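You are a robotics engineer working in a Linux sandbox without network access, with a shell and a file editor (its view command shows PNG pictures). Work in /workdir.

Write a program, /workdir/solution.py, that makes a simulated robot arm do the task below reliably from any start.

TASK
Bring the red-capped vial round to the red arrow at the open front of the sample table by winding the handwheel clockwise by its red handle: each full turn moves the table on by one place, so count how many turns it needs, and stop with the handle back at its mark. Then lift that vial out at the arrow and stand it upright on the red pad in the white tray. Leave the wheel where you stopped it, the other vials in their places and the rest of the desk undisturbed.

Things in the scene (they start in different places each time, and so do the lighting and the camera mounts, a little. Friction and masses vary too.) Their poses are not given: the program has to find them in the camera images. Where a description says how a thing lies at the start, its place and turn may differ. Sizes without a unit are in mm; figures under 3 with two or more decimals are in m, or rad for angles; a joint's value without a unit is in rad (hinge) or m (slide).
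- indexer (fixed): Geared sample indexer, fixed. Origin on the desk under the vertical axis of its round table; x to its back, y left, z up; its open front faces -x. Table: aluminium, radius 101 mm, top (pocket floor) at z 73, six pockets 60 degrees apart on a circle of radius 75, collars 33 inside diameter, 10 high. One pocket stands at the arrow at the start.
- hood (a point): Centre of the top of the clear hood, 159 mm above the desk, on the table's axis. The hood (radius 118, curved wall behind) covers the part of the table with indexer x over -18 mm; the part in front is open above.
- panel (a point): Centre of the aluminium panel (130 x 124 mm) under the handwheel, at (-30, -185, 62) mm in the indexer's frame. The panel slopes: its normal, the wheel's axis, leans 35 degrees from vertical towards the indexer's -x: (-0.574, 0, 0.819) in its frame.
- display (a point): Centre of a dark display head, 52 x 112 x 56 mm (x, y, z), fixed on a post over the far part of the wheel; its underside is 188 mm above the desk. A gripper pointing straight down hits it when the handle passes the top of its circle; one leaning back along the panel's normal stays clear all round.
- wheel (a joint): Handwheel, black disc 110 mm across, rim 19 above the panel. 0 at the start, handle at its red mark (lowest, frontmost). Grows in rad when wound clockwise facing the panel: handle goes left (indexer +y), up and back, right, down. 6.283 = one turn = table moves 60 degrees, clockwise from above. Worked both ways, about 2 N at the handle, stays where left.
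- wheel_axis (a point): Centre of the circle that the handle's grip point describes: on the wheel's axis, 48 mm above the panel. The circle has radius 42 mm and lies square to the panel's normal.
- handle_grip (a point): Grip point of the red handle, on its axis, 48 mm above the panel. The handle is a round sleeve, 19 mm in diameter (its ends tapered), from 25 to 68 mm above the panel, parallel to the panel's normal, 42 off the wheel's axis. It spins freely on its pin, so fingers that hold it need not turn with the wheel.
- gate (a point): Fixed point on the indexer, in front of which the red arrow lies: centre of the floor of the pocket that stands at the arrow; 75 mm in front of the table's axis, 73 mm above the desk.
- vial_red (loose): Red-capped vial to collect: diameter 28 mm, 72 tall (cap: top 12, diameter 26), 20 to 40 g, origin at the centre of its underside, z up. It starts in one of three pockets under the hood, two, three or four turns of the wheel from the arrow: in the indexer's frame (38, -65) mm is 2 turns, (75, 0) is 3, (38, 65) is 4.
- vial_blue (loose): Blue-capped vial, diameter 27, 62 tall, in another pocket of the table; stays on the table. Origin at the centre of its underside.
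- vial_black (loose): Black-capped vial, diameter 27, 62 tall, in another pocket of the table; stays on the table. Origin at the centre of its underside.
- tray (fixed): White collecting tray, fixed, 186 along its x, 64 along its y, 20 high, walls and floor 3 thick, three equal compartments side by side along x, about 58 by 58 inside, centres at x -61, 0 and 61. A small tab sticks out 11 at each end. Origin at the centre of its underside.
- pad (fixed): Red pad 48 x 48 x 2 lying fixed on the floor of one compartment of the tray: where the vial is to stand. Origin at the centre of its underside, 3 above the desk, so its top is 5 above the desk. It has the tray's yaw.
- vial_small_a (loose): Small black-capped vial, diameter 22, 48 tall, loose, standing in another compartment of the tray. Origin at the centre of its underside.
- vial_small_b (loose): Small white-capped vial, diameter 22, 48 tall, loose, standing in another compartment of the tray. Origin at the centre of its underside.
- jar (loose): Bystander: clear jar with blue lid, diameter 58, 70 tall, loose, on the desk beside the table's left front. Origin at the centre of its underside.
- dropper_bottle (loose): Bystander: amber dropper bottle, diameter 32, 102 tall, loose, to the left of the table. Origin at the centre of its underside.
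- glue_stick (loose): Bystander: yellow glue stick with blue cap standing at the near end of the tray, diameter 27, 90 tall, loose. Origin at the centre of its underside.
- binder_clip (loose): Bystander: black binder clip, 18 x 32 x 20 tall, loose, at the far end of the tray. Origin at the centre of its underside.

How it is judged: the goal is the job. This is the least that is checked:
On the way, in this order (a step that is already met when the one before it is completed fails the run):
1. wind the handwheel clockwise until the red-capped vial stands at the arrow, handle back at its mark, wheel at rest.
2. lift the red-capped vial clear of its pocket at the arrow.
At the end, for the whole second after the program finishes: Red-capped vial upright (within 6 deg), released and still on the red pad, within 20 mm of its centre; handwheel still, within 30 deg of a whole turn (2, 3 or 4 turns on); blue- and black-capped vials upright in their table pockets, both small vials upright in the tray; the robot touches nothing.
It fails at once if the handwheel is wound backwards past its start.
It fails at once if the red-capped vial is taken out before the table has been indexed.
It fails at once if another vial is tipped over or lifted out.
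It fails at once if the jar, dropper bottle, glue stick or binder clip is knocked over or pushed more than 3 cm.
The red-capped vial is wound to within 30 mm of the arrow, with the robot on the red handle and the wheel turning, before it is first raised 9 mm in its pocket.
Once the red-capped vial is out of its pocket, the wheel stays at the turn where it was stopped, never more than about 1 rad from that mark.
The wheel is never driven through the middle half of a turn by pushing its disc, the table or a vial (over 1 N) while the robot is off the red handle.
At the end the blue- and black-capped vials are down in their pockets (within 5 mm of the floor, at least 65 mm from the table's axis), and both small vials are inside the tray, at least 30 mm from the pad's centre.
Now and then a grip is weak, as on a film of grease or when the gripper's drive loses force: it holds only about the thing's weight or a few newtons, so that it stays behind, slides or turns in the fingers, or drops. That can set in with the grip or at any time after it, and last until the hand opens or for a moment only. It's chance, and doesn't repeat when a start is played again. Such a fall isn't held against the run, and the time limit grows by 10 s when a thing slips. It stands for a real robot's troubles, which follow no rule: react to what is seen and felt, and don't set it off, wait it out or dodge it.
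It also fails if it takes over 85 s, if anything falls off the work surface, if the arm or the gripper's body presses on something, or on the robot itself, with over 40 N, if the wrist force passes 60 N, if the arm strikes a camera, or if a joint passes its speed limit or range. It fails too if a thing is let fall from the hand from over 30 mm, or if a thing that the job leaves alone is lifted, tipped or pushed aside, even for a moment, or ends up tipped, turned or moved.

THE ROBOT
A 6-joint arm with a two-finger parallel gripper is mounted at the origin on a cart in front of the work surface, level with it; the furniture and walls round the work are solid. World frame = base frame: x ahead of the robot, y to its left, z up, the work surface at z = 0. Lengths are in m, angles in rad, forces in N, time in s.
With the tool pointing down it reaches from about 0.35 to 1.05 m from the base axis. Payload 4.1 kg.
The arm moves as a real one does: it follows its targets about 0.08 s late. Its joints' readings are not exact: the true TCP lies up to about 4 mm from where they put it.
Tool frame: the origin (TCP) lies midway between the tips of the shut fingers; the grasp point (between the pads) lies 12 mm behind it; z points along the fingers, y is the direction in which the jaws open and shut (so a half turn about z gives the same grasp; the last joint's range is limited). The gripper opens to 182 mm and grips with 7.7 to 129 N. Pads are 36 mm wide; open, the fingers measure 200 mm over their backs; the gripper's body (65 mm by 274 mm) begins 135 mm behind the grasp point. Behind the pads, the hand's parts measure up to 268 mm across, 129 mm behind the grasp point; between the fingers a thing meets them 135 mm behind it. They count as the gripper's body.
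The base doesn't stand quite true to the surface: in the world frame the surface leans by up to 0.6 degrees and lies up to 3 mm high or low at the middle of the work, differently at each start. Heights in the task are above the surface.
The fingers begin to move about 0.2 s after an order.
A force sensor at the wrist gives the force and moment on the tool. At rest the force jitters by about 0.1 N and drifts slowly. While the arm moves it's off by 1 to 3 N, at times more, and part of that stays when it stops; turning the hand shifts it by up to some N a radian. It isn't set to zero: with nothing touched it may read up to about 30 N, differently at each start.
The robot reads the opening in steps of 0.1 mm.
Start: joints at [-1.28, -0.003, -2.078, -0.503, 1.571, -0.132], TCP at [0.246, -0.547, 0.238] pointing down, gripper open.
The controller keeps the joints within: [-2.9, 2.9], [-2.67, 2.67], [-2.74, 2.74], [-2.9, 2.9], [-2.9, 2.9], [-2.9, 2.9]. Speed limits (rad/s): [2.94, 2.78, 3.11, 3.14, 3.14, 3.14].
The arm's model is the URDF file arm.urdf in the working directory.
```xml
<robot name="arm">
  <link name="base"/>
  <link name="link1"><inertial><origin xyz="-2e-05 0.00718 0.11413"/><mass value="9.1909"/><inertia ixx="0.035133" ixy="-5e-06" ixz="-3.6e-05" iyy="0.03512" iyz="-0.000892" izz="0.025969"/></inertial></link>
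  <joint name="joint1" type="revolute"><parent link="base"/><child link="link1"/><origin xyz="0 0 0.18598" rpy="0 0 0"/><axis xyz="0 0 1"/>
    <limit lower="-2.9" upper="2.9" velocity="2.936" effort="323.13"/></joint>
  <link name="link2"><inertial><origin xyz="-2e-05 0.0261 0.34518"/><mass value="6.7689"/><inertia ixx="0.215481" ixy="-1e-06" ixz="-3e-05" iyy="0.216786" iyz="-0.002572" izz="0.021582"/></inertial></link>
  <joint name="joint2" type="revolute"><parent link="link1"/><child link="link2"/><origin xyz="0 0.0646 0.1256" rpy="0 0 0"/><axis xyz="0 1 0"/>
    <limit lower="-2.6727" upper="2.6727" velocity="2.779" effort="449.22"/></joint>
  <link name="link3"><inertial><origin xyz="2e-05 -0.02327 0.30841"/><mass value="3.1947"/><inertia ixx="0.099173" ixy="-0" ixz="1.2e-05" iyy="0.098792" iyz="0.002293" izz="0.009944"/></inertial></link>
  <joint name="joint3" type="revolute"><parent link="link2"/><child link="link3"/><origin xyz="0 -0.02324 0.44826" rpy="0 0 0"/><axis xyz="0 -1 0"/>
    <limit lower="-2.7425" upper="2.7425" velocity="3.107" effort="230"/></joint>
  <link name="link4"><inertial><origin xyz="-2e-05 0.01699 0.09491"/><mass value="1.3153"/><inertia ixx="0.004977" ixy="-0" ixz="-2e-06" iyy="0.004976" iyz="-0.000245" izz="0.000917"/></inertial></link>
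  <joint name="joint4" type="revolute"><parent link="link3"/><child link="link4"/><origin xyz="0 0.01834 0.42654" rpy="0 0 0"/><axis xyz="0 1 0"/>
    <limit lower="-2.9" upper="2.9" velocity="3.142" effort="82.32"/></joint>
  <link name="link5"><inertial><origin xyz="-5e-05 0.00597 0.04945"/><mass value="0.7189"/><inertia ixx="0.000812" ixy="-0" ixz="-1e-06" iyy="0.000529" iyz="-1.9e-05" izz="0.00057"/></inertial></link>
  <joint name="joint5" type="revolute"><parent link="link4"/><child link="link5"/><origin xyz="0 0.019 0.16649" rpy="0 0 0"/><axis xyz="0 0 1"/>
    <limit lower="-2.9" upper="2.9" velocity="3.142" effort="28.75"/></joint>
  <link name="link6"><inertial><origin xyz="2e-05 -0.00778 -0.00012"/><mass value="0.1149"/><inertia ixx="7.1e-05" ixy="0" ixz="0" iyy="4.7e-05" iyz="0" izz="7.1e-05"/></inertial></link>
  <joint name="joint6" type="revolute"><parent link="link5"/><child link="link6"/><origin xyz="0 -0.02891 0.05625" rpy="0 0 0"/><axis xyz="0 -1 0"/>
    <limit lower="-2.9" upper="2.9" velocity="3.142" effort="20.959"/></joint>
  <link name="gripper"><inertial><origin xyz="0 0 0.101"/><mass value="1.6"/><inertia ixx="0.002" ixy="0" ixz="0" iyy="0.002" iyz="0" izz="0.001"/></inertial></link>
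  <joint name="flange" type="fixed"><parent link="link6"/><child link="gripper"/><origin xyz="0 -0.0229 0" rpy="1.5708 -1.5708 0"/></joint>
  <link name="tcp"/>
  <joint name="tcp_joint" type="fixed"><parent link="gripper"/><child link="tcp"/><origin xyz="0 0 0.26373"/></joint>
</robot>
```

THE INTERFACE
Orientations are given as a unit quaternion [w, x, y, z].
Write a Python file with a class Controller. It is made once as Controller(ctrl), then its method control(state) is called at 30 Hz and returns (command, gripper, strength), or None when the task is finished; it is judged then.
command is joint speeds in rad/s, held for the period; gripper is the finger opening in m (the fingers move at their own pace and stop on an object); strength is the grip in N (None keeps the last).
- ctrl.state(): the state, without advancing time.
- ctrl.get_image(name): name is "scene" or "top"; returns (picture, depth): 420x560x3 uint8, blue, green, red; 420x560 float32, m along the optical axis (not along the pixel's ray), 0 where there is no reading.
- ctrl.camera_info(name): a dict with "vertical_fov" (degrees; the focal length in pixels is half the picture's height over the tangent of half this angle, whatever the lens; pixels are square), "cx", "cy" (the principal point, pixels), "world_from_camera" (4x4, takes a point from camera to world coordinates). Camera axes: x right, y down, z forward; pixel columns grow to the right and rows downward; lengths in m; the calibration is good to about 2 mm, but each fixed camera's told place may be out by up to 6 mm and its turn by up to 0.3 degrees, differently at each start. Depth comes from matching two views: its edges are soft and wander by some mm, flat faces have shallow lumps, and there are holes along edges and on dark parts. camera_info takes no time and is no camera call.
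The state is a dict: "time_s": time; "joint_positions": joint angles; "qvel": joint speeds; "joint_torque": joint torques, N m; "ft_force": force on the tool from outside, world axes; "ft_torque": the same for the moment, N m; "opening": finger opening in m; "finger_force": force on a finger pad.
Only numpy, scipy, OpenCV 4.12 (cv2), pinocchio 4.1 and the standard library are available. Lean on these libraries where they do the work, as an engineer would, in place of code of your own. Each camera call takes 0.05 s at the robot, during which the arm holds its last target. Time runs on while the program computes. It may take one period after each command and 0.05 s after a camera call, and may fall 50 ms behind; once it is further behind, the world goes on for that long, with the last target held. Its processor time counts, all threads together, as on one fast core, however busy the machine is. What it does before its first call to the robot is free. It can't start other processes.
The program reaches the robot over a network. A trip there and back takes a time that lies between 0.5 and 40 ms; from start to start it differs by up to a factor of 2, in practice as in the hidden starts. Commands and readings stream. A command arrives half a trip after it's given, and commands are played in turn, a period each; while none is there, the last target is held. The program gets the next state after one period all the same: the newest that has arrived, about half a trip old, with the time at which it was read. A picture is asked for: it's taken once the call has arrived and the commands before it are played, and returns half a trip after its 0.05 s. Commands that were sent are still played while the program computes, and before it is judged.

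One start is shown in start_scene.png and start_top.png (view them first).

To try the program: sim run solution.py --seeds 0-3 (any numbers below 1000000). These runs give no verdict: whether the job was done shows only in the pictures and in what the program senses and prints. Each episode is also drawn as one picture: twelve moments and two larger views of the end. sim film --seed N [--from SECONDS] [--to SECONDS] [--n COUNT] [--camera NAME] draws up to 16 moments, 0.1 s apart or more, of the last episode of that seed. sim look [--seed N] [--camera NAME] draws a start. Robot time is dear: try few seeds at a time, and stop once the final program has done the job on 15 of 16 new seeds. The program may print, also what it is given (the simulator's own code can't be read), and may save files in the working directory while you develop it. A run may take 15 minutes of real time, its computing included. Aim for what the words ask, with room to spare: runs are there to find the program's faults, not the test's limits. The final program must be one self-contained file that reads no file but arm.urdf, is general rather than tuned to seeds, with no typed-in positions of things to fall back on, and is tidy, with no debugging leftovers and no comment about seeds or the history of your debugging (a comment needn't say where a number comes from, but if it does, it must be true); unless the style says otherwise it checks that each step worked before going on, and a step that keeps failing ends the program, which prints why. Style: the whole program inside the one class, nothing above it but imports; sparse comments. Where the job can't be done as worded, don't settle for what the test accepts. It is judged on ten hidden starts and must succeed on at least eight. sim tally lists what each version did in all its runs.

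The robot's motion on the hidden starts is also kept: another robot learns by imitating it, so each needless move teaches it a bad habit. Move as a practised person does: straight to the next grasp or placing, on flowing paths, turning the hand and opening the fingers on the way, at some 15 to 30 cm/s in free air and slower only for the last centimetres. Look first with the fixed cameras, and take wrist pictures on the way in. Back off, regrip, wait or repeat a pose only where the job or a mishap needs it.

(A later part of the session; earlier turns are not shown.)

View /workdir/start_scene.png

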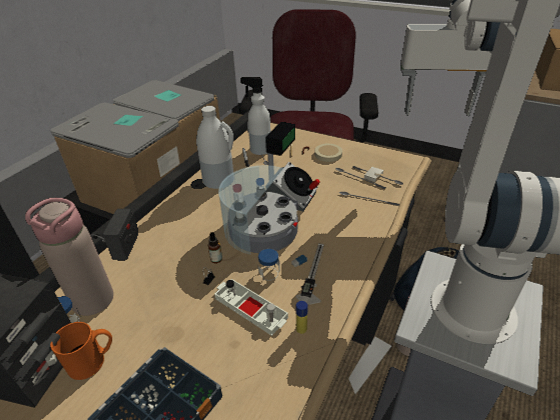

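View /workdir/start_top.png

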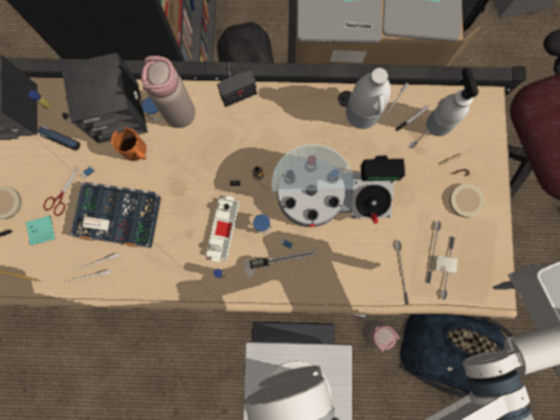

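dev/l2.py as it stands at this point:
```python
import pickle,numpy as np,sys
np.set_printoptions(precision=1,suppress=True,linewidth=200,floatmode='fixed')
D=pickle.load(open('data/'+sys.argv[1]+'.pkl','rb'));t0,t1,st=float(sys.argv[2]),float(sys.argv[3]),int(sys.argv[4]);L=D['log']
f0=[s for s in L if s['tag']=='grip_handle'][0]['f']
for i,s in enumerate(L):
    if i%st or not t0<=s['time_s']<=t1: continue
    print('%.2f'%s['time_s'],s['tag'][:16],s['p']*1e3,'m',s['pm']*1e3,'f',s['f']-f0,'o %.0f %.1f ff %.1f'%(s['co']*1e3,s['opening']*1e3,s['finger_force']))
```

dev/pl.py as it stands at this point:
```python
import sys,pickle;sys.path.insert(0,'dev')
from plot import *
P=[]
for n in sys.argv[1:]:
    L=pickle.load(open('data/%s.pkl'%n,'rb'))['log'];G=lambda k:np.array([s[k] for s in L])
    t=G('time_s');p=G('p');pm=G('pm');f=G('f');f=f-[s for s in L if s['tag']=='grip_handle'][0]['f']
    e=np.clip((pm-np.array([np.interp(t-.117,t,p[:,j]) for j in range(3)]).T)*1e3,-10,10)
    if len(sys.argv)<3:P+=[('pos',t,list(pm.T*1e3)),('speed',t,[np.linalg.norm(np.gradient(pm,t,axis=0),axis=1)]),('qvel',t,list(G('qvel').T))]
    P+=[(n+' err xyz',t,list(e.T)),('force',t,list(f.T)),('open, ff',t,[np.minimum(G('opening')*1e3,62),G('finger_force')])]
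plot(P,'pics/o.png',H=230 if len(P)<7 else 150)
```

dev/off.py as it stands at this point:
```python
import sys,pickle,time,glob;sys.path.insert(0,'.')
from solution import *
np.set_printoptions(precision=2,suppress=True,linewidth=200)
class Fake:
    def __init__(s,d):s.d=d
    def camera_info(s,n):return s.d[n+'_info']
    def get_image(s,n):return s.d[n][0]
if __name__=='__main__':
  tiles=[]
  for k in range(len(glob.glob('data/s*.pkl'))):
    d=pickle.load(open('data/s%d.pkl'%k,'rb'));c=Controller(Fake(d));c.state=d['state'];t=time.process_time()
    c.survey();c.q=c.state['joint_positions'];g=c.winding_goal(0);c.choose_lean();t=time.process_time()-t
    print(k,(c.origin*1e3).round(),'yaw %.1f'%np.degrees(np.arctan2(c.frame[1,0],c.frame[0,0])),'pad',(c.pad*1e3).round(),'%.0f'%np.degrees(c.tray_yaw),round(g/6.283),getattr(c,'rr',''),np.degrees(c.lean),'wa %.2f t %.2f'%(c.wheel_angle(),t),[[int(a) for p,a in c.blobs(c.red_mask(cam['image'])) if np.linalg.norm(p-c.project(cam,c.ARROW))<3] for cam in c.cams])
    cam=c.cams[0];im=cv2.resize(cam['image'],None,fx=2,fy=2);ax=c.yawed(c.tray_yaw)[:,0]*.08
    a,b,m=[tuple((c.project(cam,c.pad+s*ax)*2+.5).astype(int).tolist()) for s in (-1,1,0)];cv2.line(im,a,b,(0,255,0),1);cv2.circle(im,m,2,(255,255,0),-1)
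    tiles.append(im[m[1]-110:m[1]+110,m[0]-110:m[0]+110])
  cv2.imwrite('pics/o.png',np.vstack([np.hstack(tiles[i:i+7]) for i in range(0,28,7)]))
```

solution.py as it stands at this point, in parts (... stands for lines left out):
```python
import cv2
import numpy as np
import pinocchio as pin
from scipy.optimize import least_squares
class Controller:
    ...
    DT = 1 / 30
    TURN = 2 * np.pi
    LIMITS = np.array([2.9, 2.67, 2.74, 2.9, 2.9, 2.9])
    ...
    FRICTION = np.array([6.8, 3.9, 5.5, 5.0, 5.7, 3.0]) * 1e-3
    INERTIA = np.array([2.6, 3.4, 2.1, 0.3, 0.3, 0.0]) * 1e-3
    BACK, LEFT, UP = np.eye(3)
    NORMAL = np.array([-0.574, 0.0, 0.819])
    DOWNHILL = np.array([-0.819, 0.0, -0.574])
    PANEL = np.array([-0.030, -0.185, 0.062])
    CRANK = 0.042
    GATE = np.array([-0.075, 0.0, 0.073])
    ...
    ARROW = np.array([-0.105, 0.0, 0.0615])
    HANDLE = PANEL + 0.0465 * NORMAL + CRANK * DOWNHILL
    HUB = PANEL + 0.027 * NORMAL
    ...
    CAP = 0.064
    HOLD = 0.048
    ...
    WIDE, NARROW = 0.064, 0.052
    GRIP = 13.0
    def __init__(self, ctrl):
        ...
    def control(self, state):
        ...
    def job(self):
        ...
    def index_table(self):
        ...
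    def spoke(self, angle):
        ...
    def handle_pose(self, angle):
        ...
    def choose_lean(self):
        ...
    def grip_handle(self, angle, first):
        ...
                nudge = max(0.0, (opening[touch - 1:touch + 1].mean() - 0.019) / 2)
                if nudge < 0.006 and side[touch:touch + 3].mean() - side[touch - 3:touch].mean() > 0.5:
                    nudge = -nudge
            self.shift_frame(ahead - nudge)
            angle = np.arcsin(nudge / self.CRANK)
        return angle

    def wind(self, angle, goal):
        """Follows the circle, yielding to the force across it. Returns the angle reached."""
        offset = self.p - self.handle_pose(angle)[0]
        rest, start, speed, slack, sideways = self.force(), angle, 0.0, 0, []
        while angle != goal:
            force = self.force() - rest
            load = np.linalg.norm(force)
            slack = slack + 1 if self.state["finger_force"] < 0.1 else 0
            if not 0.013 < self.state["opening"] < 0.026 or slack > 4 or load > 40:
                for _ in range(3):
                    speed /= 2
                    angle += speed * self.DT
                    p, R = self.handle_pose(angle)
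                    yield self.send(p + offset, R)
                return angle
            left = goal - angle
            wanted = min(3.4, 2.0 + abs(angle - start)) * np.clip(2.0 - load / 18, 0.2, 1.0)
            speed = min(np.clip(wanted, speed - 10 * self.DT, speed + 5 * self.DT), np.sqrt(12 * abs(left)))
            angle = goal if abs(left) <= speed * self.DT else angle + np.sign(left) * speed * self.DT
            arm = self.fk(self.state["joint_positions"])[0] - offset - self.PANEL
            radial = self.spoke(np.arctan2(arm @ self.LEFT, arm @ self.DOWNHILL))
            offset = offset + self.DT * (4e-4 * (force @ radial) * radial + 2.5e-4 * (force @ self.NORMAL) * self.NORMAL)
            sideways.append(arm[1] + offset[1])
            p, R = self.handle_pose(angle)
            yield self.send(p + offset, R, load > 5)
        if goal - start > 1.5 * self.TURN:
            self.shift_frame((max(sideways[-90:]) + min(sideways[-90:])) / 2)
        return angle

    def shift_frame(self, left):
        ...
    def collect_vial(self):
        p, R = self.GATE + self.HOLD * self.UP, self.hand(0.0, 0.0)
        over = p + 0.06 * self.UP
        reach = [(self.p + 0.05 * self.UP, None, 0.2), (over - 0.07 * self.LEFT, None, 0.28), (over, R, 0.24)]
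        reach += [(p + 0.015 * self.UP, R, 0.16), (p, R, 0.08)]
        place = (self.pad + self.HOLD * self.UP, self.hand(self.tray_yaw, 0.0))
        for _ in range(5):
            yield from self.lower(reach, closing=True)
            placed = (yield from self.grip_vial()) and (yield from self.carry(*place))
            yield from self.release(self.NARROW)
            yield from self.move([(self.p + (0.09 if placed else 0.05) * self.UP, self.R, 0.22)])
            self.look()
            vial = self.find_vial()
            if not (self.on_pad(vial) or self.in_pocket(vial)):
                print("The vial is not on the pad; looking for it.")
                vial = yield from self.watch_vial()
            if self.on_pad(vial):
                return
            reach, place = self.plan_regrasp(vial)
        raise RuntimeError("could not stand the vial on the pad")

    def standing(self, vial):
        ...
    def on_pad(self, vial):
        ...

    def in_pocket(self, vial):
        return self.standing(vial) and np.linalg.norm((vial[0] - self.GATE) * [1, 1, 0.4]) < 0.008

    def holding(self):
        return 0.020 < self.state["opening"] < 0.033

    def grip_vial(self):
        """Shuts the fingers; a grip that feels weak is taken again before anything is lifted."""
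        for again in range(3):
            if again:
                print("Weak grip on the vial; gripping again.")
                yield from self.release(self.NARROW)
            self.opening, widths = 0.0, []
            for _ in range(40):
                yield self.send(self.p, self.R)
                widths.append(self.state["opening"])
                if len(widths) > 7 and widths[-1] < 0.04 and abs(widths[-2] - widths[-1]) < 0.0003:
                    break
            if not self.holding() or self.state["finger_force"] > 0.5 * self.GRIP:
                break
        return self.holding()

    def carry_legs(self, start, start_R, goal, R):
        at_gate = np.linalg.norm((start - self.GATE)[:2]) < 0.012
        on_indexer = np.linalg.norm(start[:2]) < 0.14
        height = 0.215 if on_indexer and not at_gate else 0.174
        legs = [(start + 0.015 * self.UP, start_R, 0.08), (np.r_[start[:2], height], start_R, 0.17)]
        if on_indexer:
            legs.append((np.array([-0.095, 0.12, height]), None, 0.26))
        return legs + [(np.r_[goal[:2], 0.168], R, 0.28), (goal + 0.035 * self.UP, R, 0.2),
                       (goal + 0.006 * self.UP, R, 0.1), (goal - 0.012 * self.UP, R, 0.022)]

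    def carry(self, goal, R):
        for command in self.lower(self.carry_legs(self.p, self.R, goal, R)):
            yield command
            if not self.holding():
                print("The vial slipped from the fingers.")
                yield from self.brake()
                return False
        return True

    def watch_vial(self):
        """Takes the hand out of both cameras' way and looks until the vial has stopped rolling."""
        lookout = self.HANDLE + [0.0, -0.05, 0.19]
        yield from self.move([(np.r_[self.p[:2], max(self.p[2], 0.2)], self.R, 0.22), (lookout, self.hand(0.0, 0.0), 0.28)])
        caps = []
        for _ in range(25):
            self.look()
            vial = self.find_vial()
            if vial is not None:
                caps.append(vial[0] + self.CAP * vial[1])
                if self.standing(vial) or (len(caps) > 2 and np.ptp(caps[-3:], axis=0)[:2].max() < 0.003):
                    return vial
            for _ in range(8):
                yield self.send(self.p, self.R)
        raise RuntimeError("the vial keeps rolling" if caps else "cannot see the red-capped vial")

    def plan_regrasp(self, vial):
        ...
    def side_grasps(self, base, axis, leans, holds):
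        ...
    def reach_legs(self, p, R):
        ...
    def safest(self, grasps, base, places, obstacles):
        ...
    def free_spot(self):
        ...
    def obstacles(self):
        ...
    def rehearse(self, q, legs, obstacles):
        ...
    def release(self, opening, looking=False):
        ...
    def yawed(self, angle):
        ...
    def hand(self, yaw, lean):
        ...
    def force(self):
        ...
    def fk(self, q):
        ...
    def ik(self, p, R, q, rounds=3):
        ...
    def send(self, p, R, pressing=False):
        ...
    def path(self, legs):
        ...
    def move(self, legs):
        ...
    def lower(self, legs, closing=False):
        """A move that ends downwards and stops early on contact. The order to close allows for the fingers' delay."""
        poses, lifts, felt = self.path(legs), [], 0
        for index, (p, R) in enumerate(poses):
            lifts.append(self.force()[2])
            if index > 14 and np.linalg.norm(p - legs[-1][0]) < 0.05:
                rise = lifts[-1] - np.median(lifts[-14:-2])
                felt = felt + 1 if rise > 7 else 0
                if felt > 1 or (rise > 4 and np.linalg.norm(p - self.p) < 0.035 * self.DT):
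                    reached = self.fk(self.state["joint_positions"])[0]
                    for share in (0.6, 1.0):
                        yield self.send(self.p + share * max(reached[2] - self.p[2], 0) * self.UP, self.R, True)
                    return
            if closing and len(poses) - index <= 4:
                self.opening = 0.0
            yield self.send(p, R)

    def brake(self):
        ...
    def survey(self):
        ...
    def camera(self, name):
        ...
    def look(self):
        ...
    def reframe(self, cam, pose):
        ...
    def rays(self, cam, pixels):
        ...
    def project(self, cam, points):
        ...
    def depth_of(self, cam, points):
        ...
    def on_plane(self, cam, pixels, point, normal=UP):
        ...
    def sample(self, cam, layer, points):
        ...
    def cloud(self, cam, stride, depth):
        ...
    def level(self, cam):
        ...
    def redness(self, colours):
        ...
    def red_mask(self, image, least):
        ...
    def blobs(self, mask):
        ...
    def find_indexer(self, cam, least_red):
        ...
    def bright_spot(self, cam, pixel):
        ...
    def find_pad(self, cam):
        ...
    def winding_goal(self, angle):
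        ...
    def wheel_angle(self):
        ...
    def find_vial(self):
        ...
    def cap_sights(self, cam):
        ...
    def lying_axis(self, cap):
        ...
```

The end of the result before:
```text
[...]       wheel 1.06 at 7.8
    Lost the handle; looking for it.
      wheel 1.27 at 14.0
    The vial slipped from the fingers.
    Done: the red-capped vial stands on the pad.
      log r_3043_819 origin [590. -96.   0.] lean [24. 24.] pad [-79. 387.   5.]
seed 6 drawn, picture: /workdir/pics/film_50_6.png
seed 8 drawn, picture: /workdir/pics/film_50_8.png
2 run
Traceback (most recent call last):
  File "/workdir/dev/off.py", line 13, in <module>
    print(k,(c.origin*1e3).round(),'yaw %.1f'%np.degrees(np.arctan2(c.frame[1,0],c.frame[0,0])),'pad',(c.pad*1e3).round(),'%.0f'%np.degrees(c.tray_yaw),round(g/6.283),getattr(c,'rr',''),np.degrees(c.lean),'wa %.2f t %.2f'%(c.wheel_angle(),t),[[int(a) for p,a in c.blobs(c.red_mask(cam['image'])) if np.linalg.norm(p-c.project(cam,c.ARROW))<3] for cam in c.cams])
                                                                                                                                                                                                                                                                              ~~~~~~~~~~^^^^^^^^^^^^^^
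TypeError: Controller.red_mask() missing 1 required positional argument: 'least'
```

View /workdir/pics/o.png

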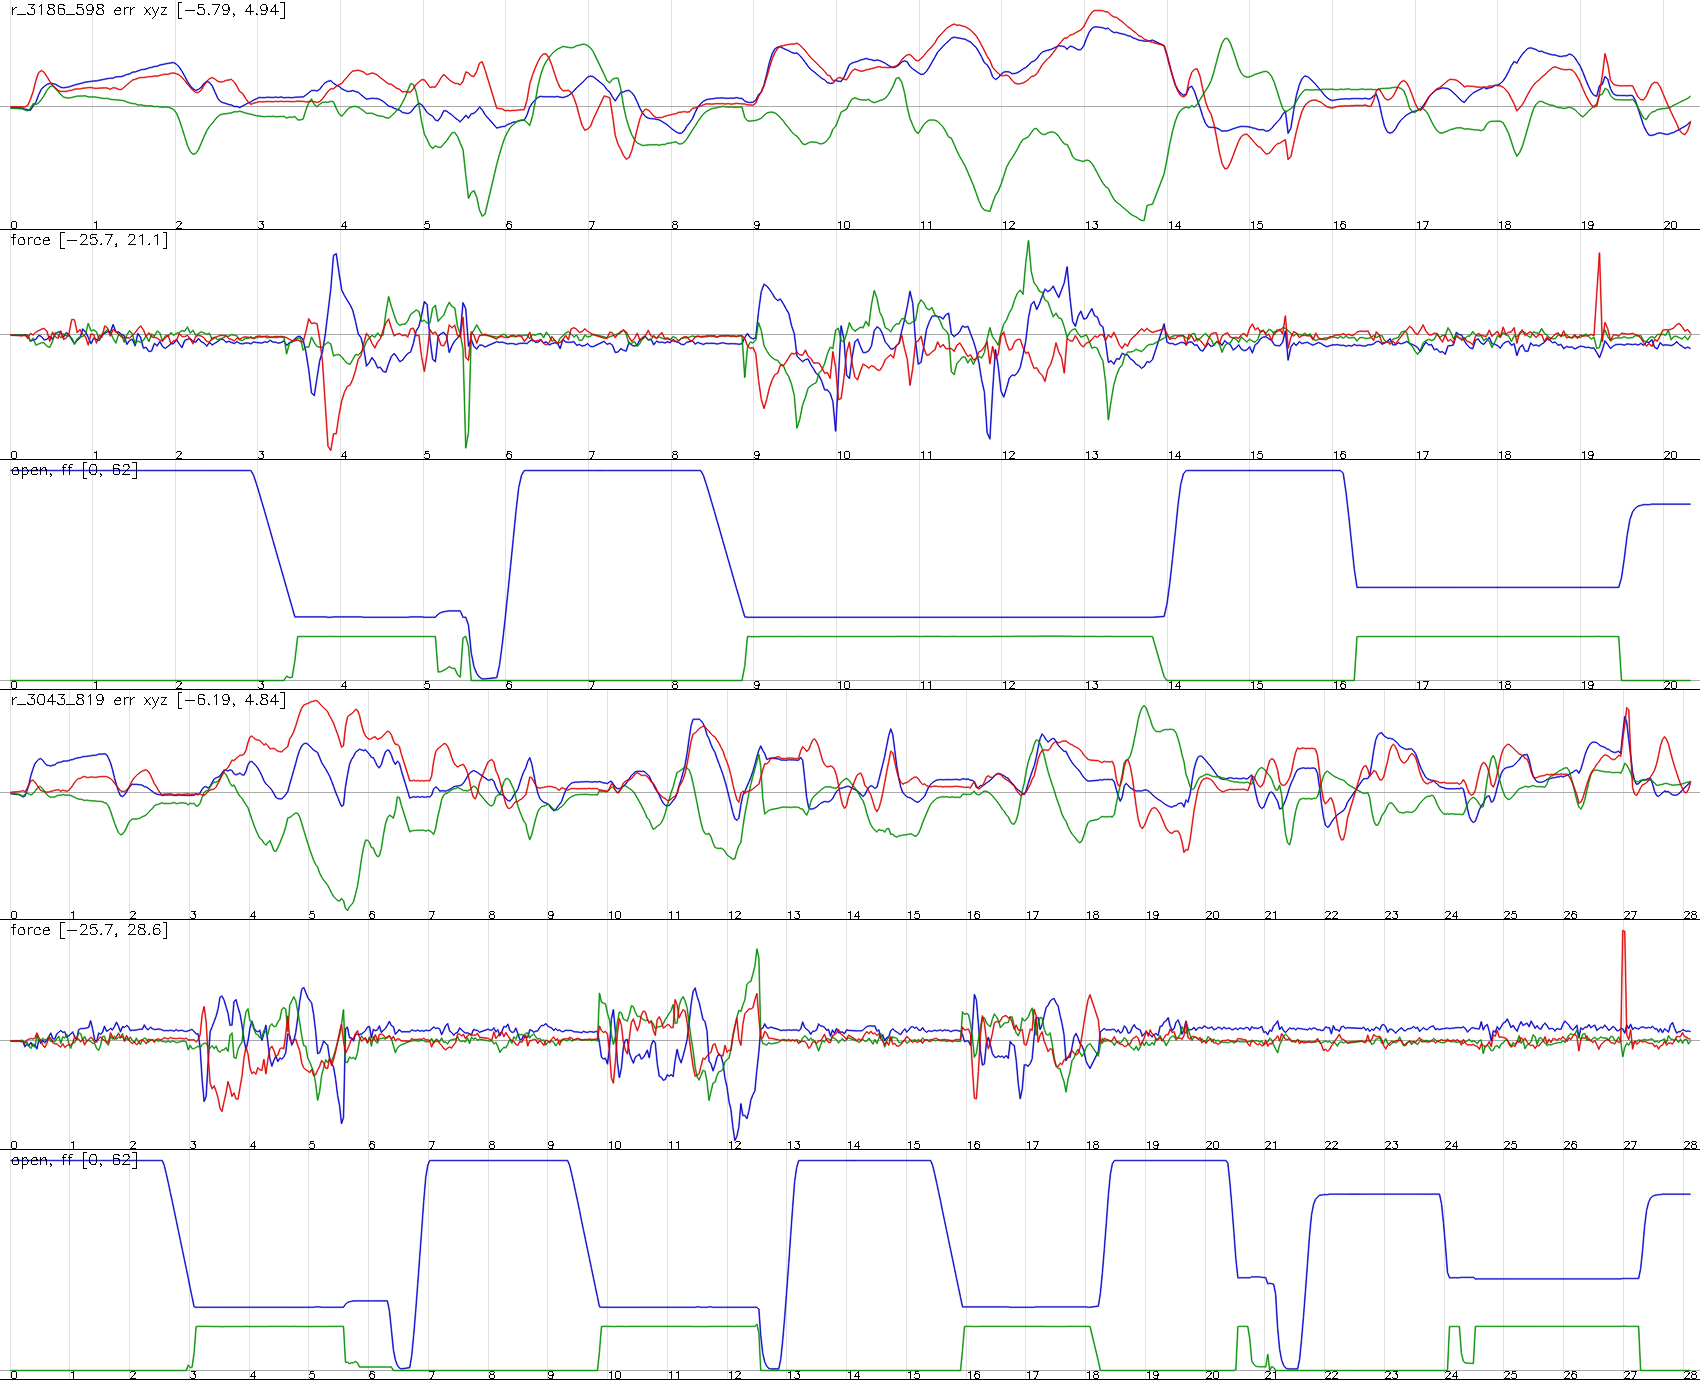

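```bash
cd /workdir; python3 - <<'E'
s=open('solution.py').read()
def rep(a,b):
    global s
    assert s.count(a)==1,(a,s.count(a)); s=s.replace(a,b)
a=s.index('        felt = []\n');b=s.index('    def wind(self')
s=s[:a]+'''        widths, touches, forces = [], [], []
        for _ in range(45):
            widths.append(self.state["opening"])
            touches.append(self.state["finger_force"] > 0.2)
            forces.append(self.force())
            if widths[-1] < 0.0195 and widths[-2] - widths[-1] < 0.0003:
                break
            self.opening = max(0.0, self.opening - 0.085 * self.DT)
            yield self.send(p, R)
        self.opening = 0.0
        touch = int(np.argmax(touches))
        self.rest = np.median(forces[touch - 4:touch] if touch > 3 else forces, axis=0)
        if first and touch > 3:
            nudge = max(0.0, (np.mean(widths[touch - 1:touch + 1]) - 0.019) / 2)
            if nudge < 0.006 and np.mean(forces[touch:touch + 3], axis=0)[1] - self.rest[1] > 0.5:
                nudge = -nudge
            self.shift_frame(ahead - nudge)
            angle = np.arcsin(nudge / self.CRANK)
        return angle

'''+s[b:]
rep("rest, start, speed, slack, sideways = self.force(), angle, 0.0, 0, []","start, speed, slack, sideways = angle, 0.0, 0, []")
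rep("self.force() - rest","self.force() - self.rest")
rep("            sideways.append(arm[1] + offset[1])\n","            if left < self.TURN:\n                sideways.append(arm[1] + offset[1])\n")
rep("if goal - start > 1.5 * self.TURN:","if goal - start > self.TURN:")
rep("(max(sideways[-90:]) + min(sideways[-90:])) / 2","(max(sideways) + min(sideways)) / 2")
rep("rise > 7","rise > 8");rep("rise > 4 and","rise > 6 and")
rep("placed = (yield from self.grip_vial()) and (yield from self.carry(*place))","placed = yield from self.carry(*place)")
a=s.index('    def grip_vial(self');b=s.index('    def carry_legs(self')
s=s[:a]+'''    def close_fingers(self):
        self.opening, widths = 0.0, []
        for _ in range(40):
            yield self.send(self.p, self.R)
            widths.append(self.state["opening"])
            if len(widths) > 5 and widths[-1] < 0.04 and abs(widths[-2] - widths[-1]) < 0.0003:
                return

'''+s[b:]
a=s.index('    def carry(self');b=s.index('    def watch_vial(self')
s=s[:a]+'''    def carry(self, goal, R):
        """Grips the vial and sets it down at the goal. A grip that feels weak at lift-off is taken again."""
        start, start_R = self.p, self.R
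        for spare_grips in (2, 1, 0):
            yield from self.close_fingers()
            for command in self.lower(self.carry_legs(start, start_R, goal, R)):
                yield command
                if not self.holding():
                    print("The vial is not between the fingers.")
                    yield from self.brake()
                    return False
                weak = self.state["finger_force"] < 0.4 * self.GRIP
                if weak and spare_grips and np.linalg.norm(self.p - start) < 0.02:
                    break
            else:
                return True
            print("Weak grip on the vial; gripping again.")
            yield from self.move([(start, start_R, 0.08)])
            yield from self.release(self.NARROW)

'''+s[b:]
open('solution.py','w').write(s)
E
sed -i "s/c.red_mask(cam\['image'\])/c.red_mask(cam['image'],.17)/" dev/off.py; python3 dev/off.py | awk '{print $1,$(NF-3),$(NF-2),$(NF-1),$NF}' | tr '\n' ' '; echo
python3 dev/l2.py r_3043_819 20.4 21.3 1 | cut -c1-150
cat solution.py dev/wrap_tail.py dev/slip_tail.py > dev/w.py; sim run dev/w.py --seeds 8 | tee /tmp/o
cat solution.py dev/wrap_tail.py > dev/w.py; sim run dev/w.py --seeds 15,21,24 | tee -a /tmp/o;  python3 dev/pl.py $(grep -o 'r_[0-9_]*[0-9]' /tmp/o)
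```

View /workdir/pics/o.png

```text
0 t 0.06 [[14], [13]] 1 t 0.04 [[18], [16]] 2 t 0.05 [[14], [16]] 3 t 0.06 [[17], [19]] 4 t 0.06 [[13], [16]] 5 t 0.05 [[14], [17]] 6 t 0.05 [[8], [19]] 7 t 0.08 [[14], [19]] 8 t 0.06 [[16], [17]] 9 t 0.05 [[13], [16]] 10 t 0.04 [[18], [14]] 11 t 0.05 [[10], [12]] 12 t 0.05 [[12], [18]] 13 t 0.06 [[11], [11]] 14 t 0.04 [[13], [18]] 15 t 0.06 [[7], [17]] 16 t 0.04 [[13], [18]] 17 t 0.03 [[16], [17]] 18 t 0.03 [[14], [16]] 19 t 0.03 [[15], [16]] 20 t 0.05 [[5], [12]] 21 t 0.05 [[12], [20]] 22 t 0.07 [[8], [11]] 23 t 0.04 [[16], [13]] 24 t 0.04 [[11], [16]] 25 t 0.03 [[7], [15]] 26 t 0.03 [[9], [16]] 27 t 0.04 [[19], [16]] 
20.41 grip_vial [-75.0   0.0 121.0] m [-74.2   0.6 121.2] f [ 3.3 -0.3  0.1] o 0 55.6 ff 0.0
20.44 grip_vial [-75.0   0.0 121.0] m [-74.2   0.6 121.2] f [ 2.9 -0.1 -0.1] o 0 48.5 ff 0.0
20.48 grip_vial [-75.0   0.0 121.0] m [-74.3   0.6 121.2] f [ 3.0 -0.5 -0.0] o 0 40.8 ff 0.0
20.51 grip_vial [-75.0   0.0 121.0] m [-74.2   0.6 121.2] f [ 3.3 -0.2 -0.2] o 0 32.9 ff 0.3
20.54 grip_vial [-75.0   0.0 121.0] m [-74.3   0.6 121.2] f [ 2.9 -0.1  0.6] o 0 27.4 ff 12.9
20.57 lower [-75.0   0.0 121.0] m [-74.3   0.5 121.2] f [ 3.3 -0.2  0.5] o 0 27.4 ff 13.0
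20.61 lower [-75.0   0.0 121.1] m [-74.3   0.5 121.2] f [ 3.2 -0.2  0.5] o 0 27.4 ff 13.0
20.64 lower [-75.0   0.0 121.3] m [-74.2   0.5 121.2] f [ 3.1 -0.3  0.3] o 0 27.4 ff 13.0
20.68 lower [-75.0   0.0 121.8] m [-74.3   0.5 121.2] f [ 3.4 -0.2  0.4] o 0 27.4 ff 13.0
20.71 lower [-75.0   0.0 122.6] m [-74.3   0.5 121.2] f [ 3.5 -0.3 -0.7] o 0 27.4 ff 13.0
20.74 lower [-75.0   0.0 123.7] m [-74.1   0.5 121.6] f [ 2.8 -0.0 -1.3] o 0 27.4 ff 9.4
20.77 lower [-75.0   0.0 125.3] m [-74.1   0.5 122.4] f [ 3.7 -0.1  0.2] o 0 27.6 ff 2.8
20.81 lower [-75.0   0.0 127.3] m [-74.5   0.6 123.0] f [ 3.4 -0.0 -0.2] o 0 27.6 ff 1.8
20.84 lower [-75.0   0.0 129.9] m [-75.0   0.9 123.8] f [ 3.4  0.0 -0.7] o 0 27.6 ff 1.3
20.88 lower [-75.0   0.0 132.9] m [-75.5   1.1 124.9] f [ 3.2  0.0 -1.0] o 0 27.6 ff 1.1
20.91 lower [-75.0   0.0 136.5] m [-75.7   1.3 126.6] f [ 3.4 -0.3 -0.7] o 0 27.6 ff 1.1
20.94 lower [-75.0   0.0 140.6] m [-75.8   1.3 128.9] f [ 3.7 -0.0 -1.2] o 0 27.5 ff 1.1
20.98 lower [-75.0   0.0 145.0] m [-75.8   1.3 131.9] f [ 2.3 -1.0 -1.1] o 0 27.5 ff 1.1
21.01 lower [-75.0   0.2 149.8] m [-75.5   1.1 135.6] f [ 2.4 -0.6  0.2] o 0 27.4 ff 1.0
21.04 lower [-75.1   0.8 154.6] m [-75.2   1.0 139.8] f [ 1.6 -0.3 -1.3] o 0 25.6 ff 4.8
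21.07 lower [-75.3   2.0 159.3] m [-75.0   0.9 144.4] f [ 2.8  0.7 -0.6] o 0 25.7 ff 0.0
21.11 lower [-75.7   4.2 163.4] m [-75.0   0.9 149.2] f [ 2.5  0.3 -0.8] o 0 25.6 ff 1.1
21.14 lower [-76.2   7.4 166.9] m [-75.2   0.9 153.9] f [ 3.9 -1.0  0.2] o 0 25.5 ff 0.9
21.18 lower [-77.0  11.8 169.7] m [-75.5   1.6 158.4] f [ 4.3 -2.1  0.5] o 0 22.5 ff 0.0
21.21 brake [-77.6  15.3 171.8] m [-76.0   3.2 162.5] f [ 5.2 -3.1  1.3] o 0 12.5 ff 0.0
21.24 brake [-78.1  17.9 173.5] m [-76.8   6.1 165.7] f [ 2.9 -1.0 -0.0] o 0 6.3 ff 0.0
21.27 brake [-78.4  19.7 174.5] m [-77.4   9.4 168.7] f [3.6 0.0 1.9] o 0 3.1 ff 0.0
seed 8: ran (22.17 s)
  peaks (forces smoothed over 0.04 s; joint_speed as a share of its limit): {'wrist_N': 22.88, 'joint_speed': 0.35}
  printed:
    The red-capped vial needs 3 turns.
      shift 0.2 at 3.1
    Lost the handle; looking for it.
      wheel 1.01 at 7.8
      shift -0.3 at 13.9
    Done: the red-capped vial stands on the pad.
      log r_3043_607 origin [590. -97.   0.] lean [24. 24.] pad [-79. 387.   5.]
seed 8 drawn, picture: /workdir/pics/film_51_8.png
1 run
seed 15: ran (17.22 s)
  peaks (forces smoothed over 0.04 s; joint_speed as a share of its limit): {'wrist_N': 20.29, 'joint_speed': 0.31}
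  printed:
    The red-capped vial needs 3 turns.
      shift -1.3 at 3.2
      shift -1.3 at 9.3
    Done: the red-capped vial stands on the pad.
      log r_3013_465 origin [562. -20.  -2.] lean [20.  6.] pad [-132.  257.    5.]
seed 21: ran (19.6 s)
  peaks (forces smoothed over 0.04 s; joint_speed as a share of its limit): {'wrist_N': 19.97, 'joint_speed': 0.28}
  printed:
    The red-capped vial needs 4 turns.
      shift -6.9 at 3.4
      shift -0.3 at 11.3
    Done: the red-capped vial stands on the pad.
      log r_3361_536 origin [560.  31.   2.] lean [18.5  3. ] pad [-38. 338.   5.]
seed 24: ran (15.66 s)
  peaks (forces smoothed over 0.04 s; joint_speed as a share of its limit): {'wrist_N': 17.02, 'joint_speed': 0.3}
  printed:
    The red-capped vial needs 2 turns.
      shift -9.7 at 3.2
      shift -0.9 at 7.4
    Done: the red-capped vial stands on the pad.
      log r_3134_418 origin [528. -13.   1.] lean [20.  6.] pad [ 90. 304.   5.]
seed 15 drawn, picture: /workdir/pics/film_54_15.png
seed 21 drawn, picture: /workdir/pics/film_54_21.png
seed 24 drawn, picture: /workdir/pics/film_54_24.png
3 run
```

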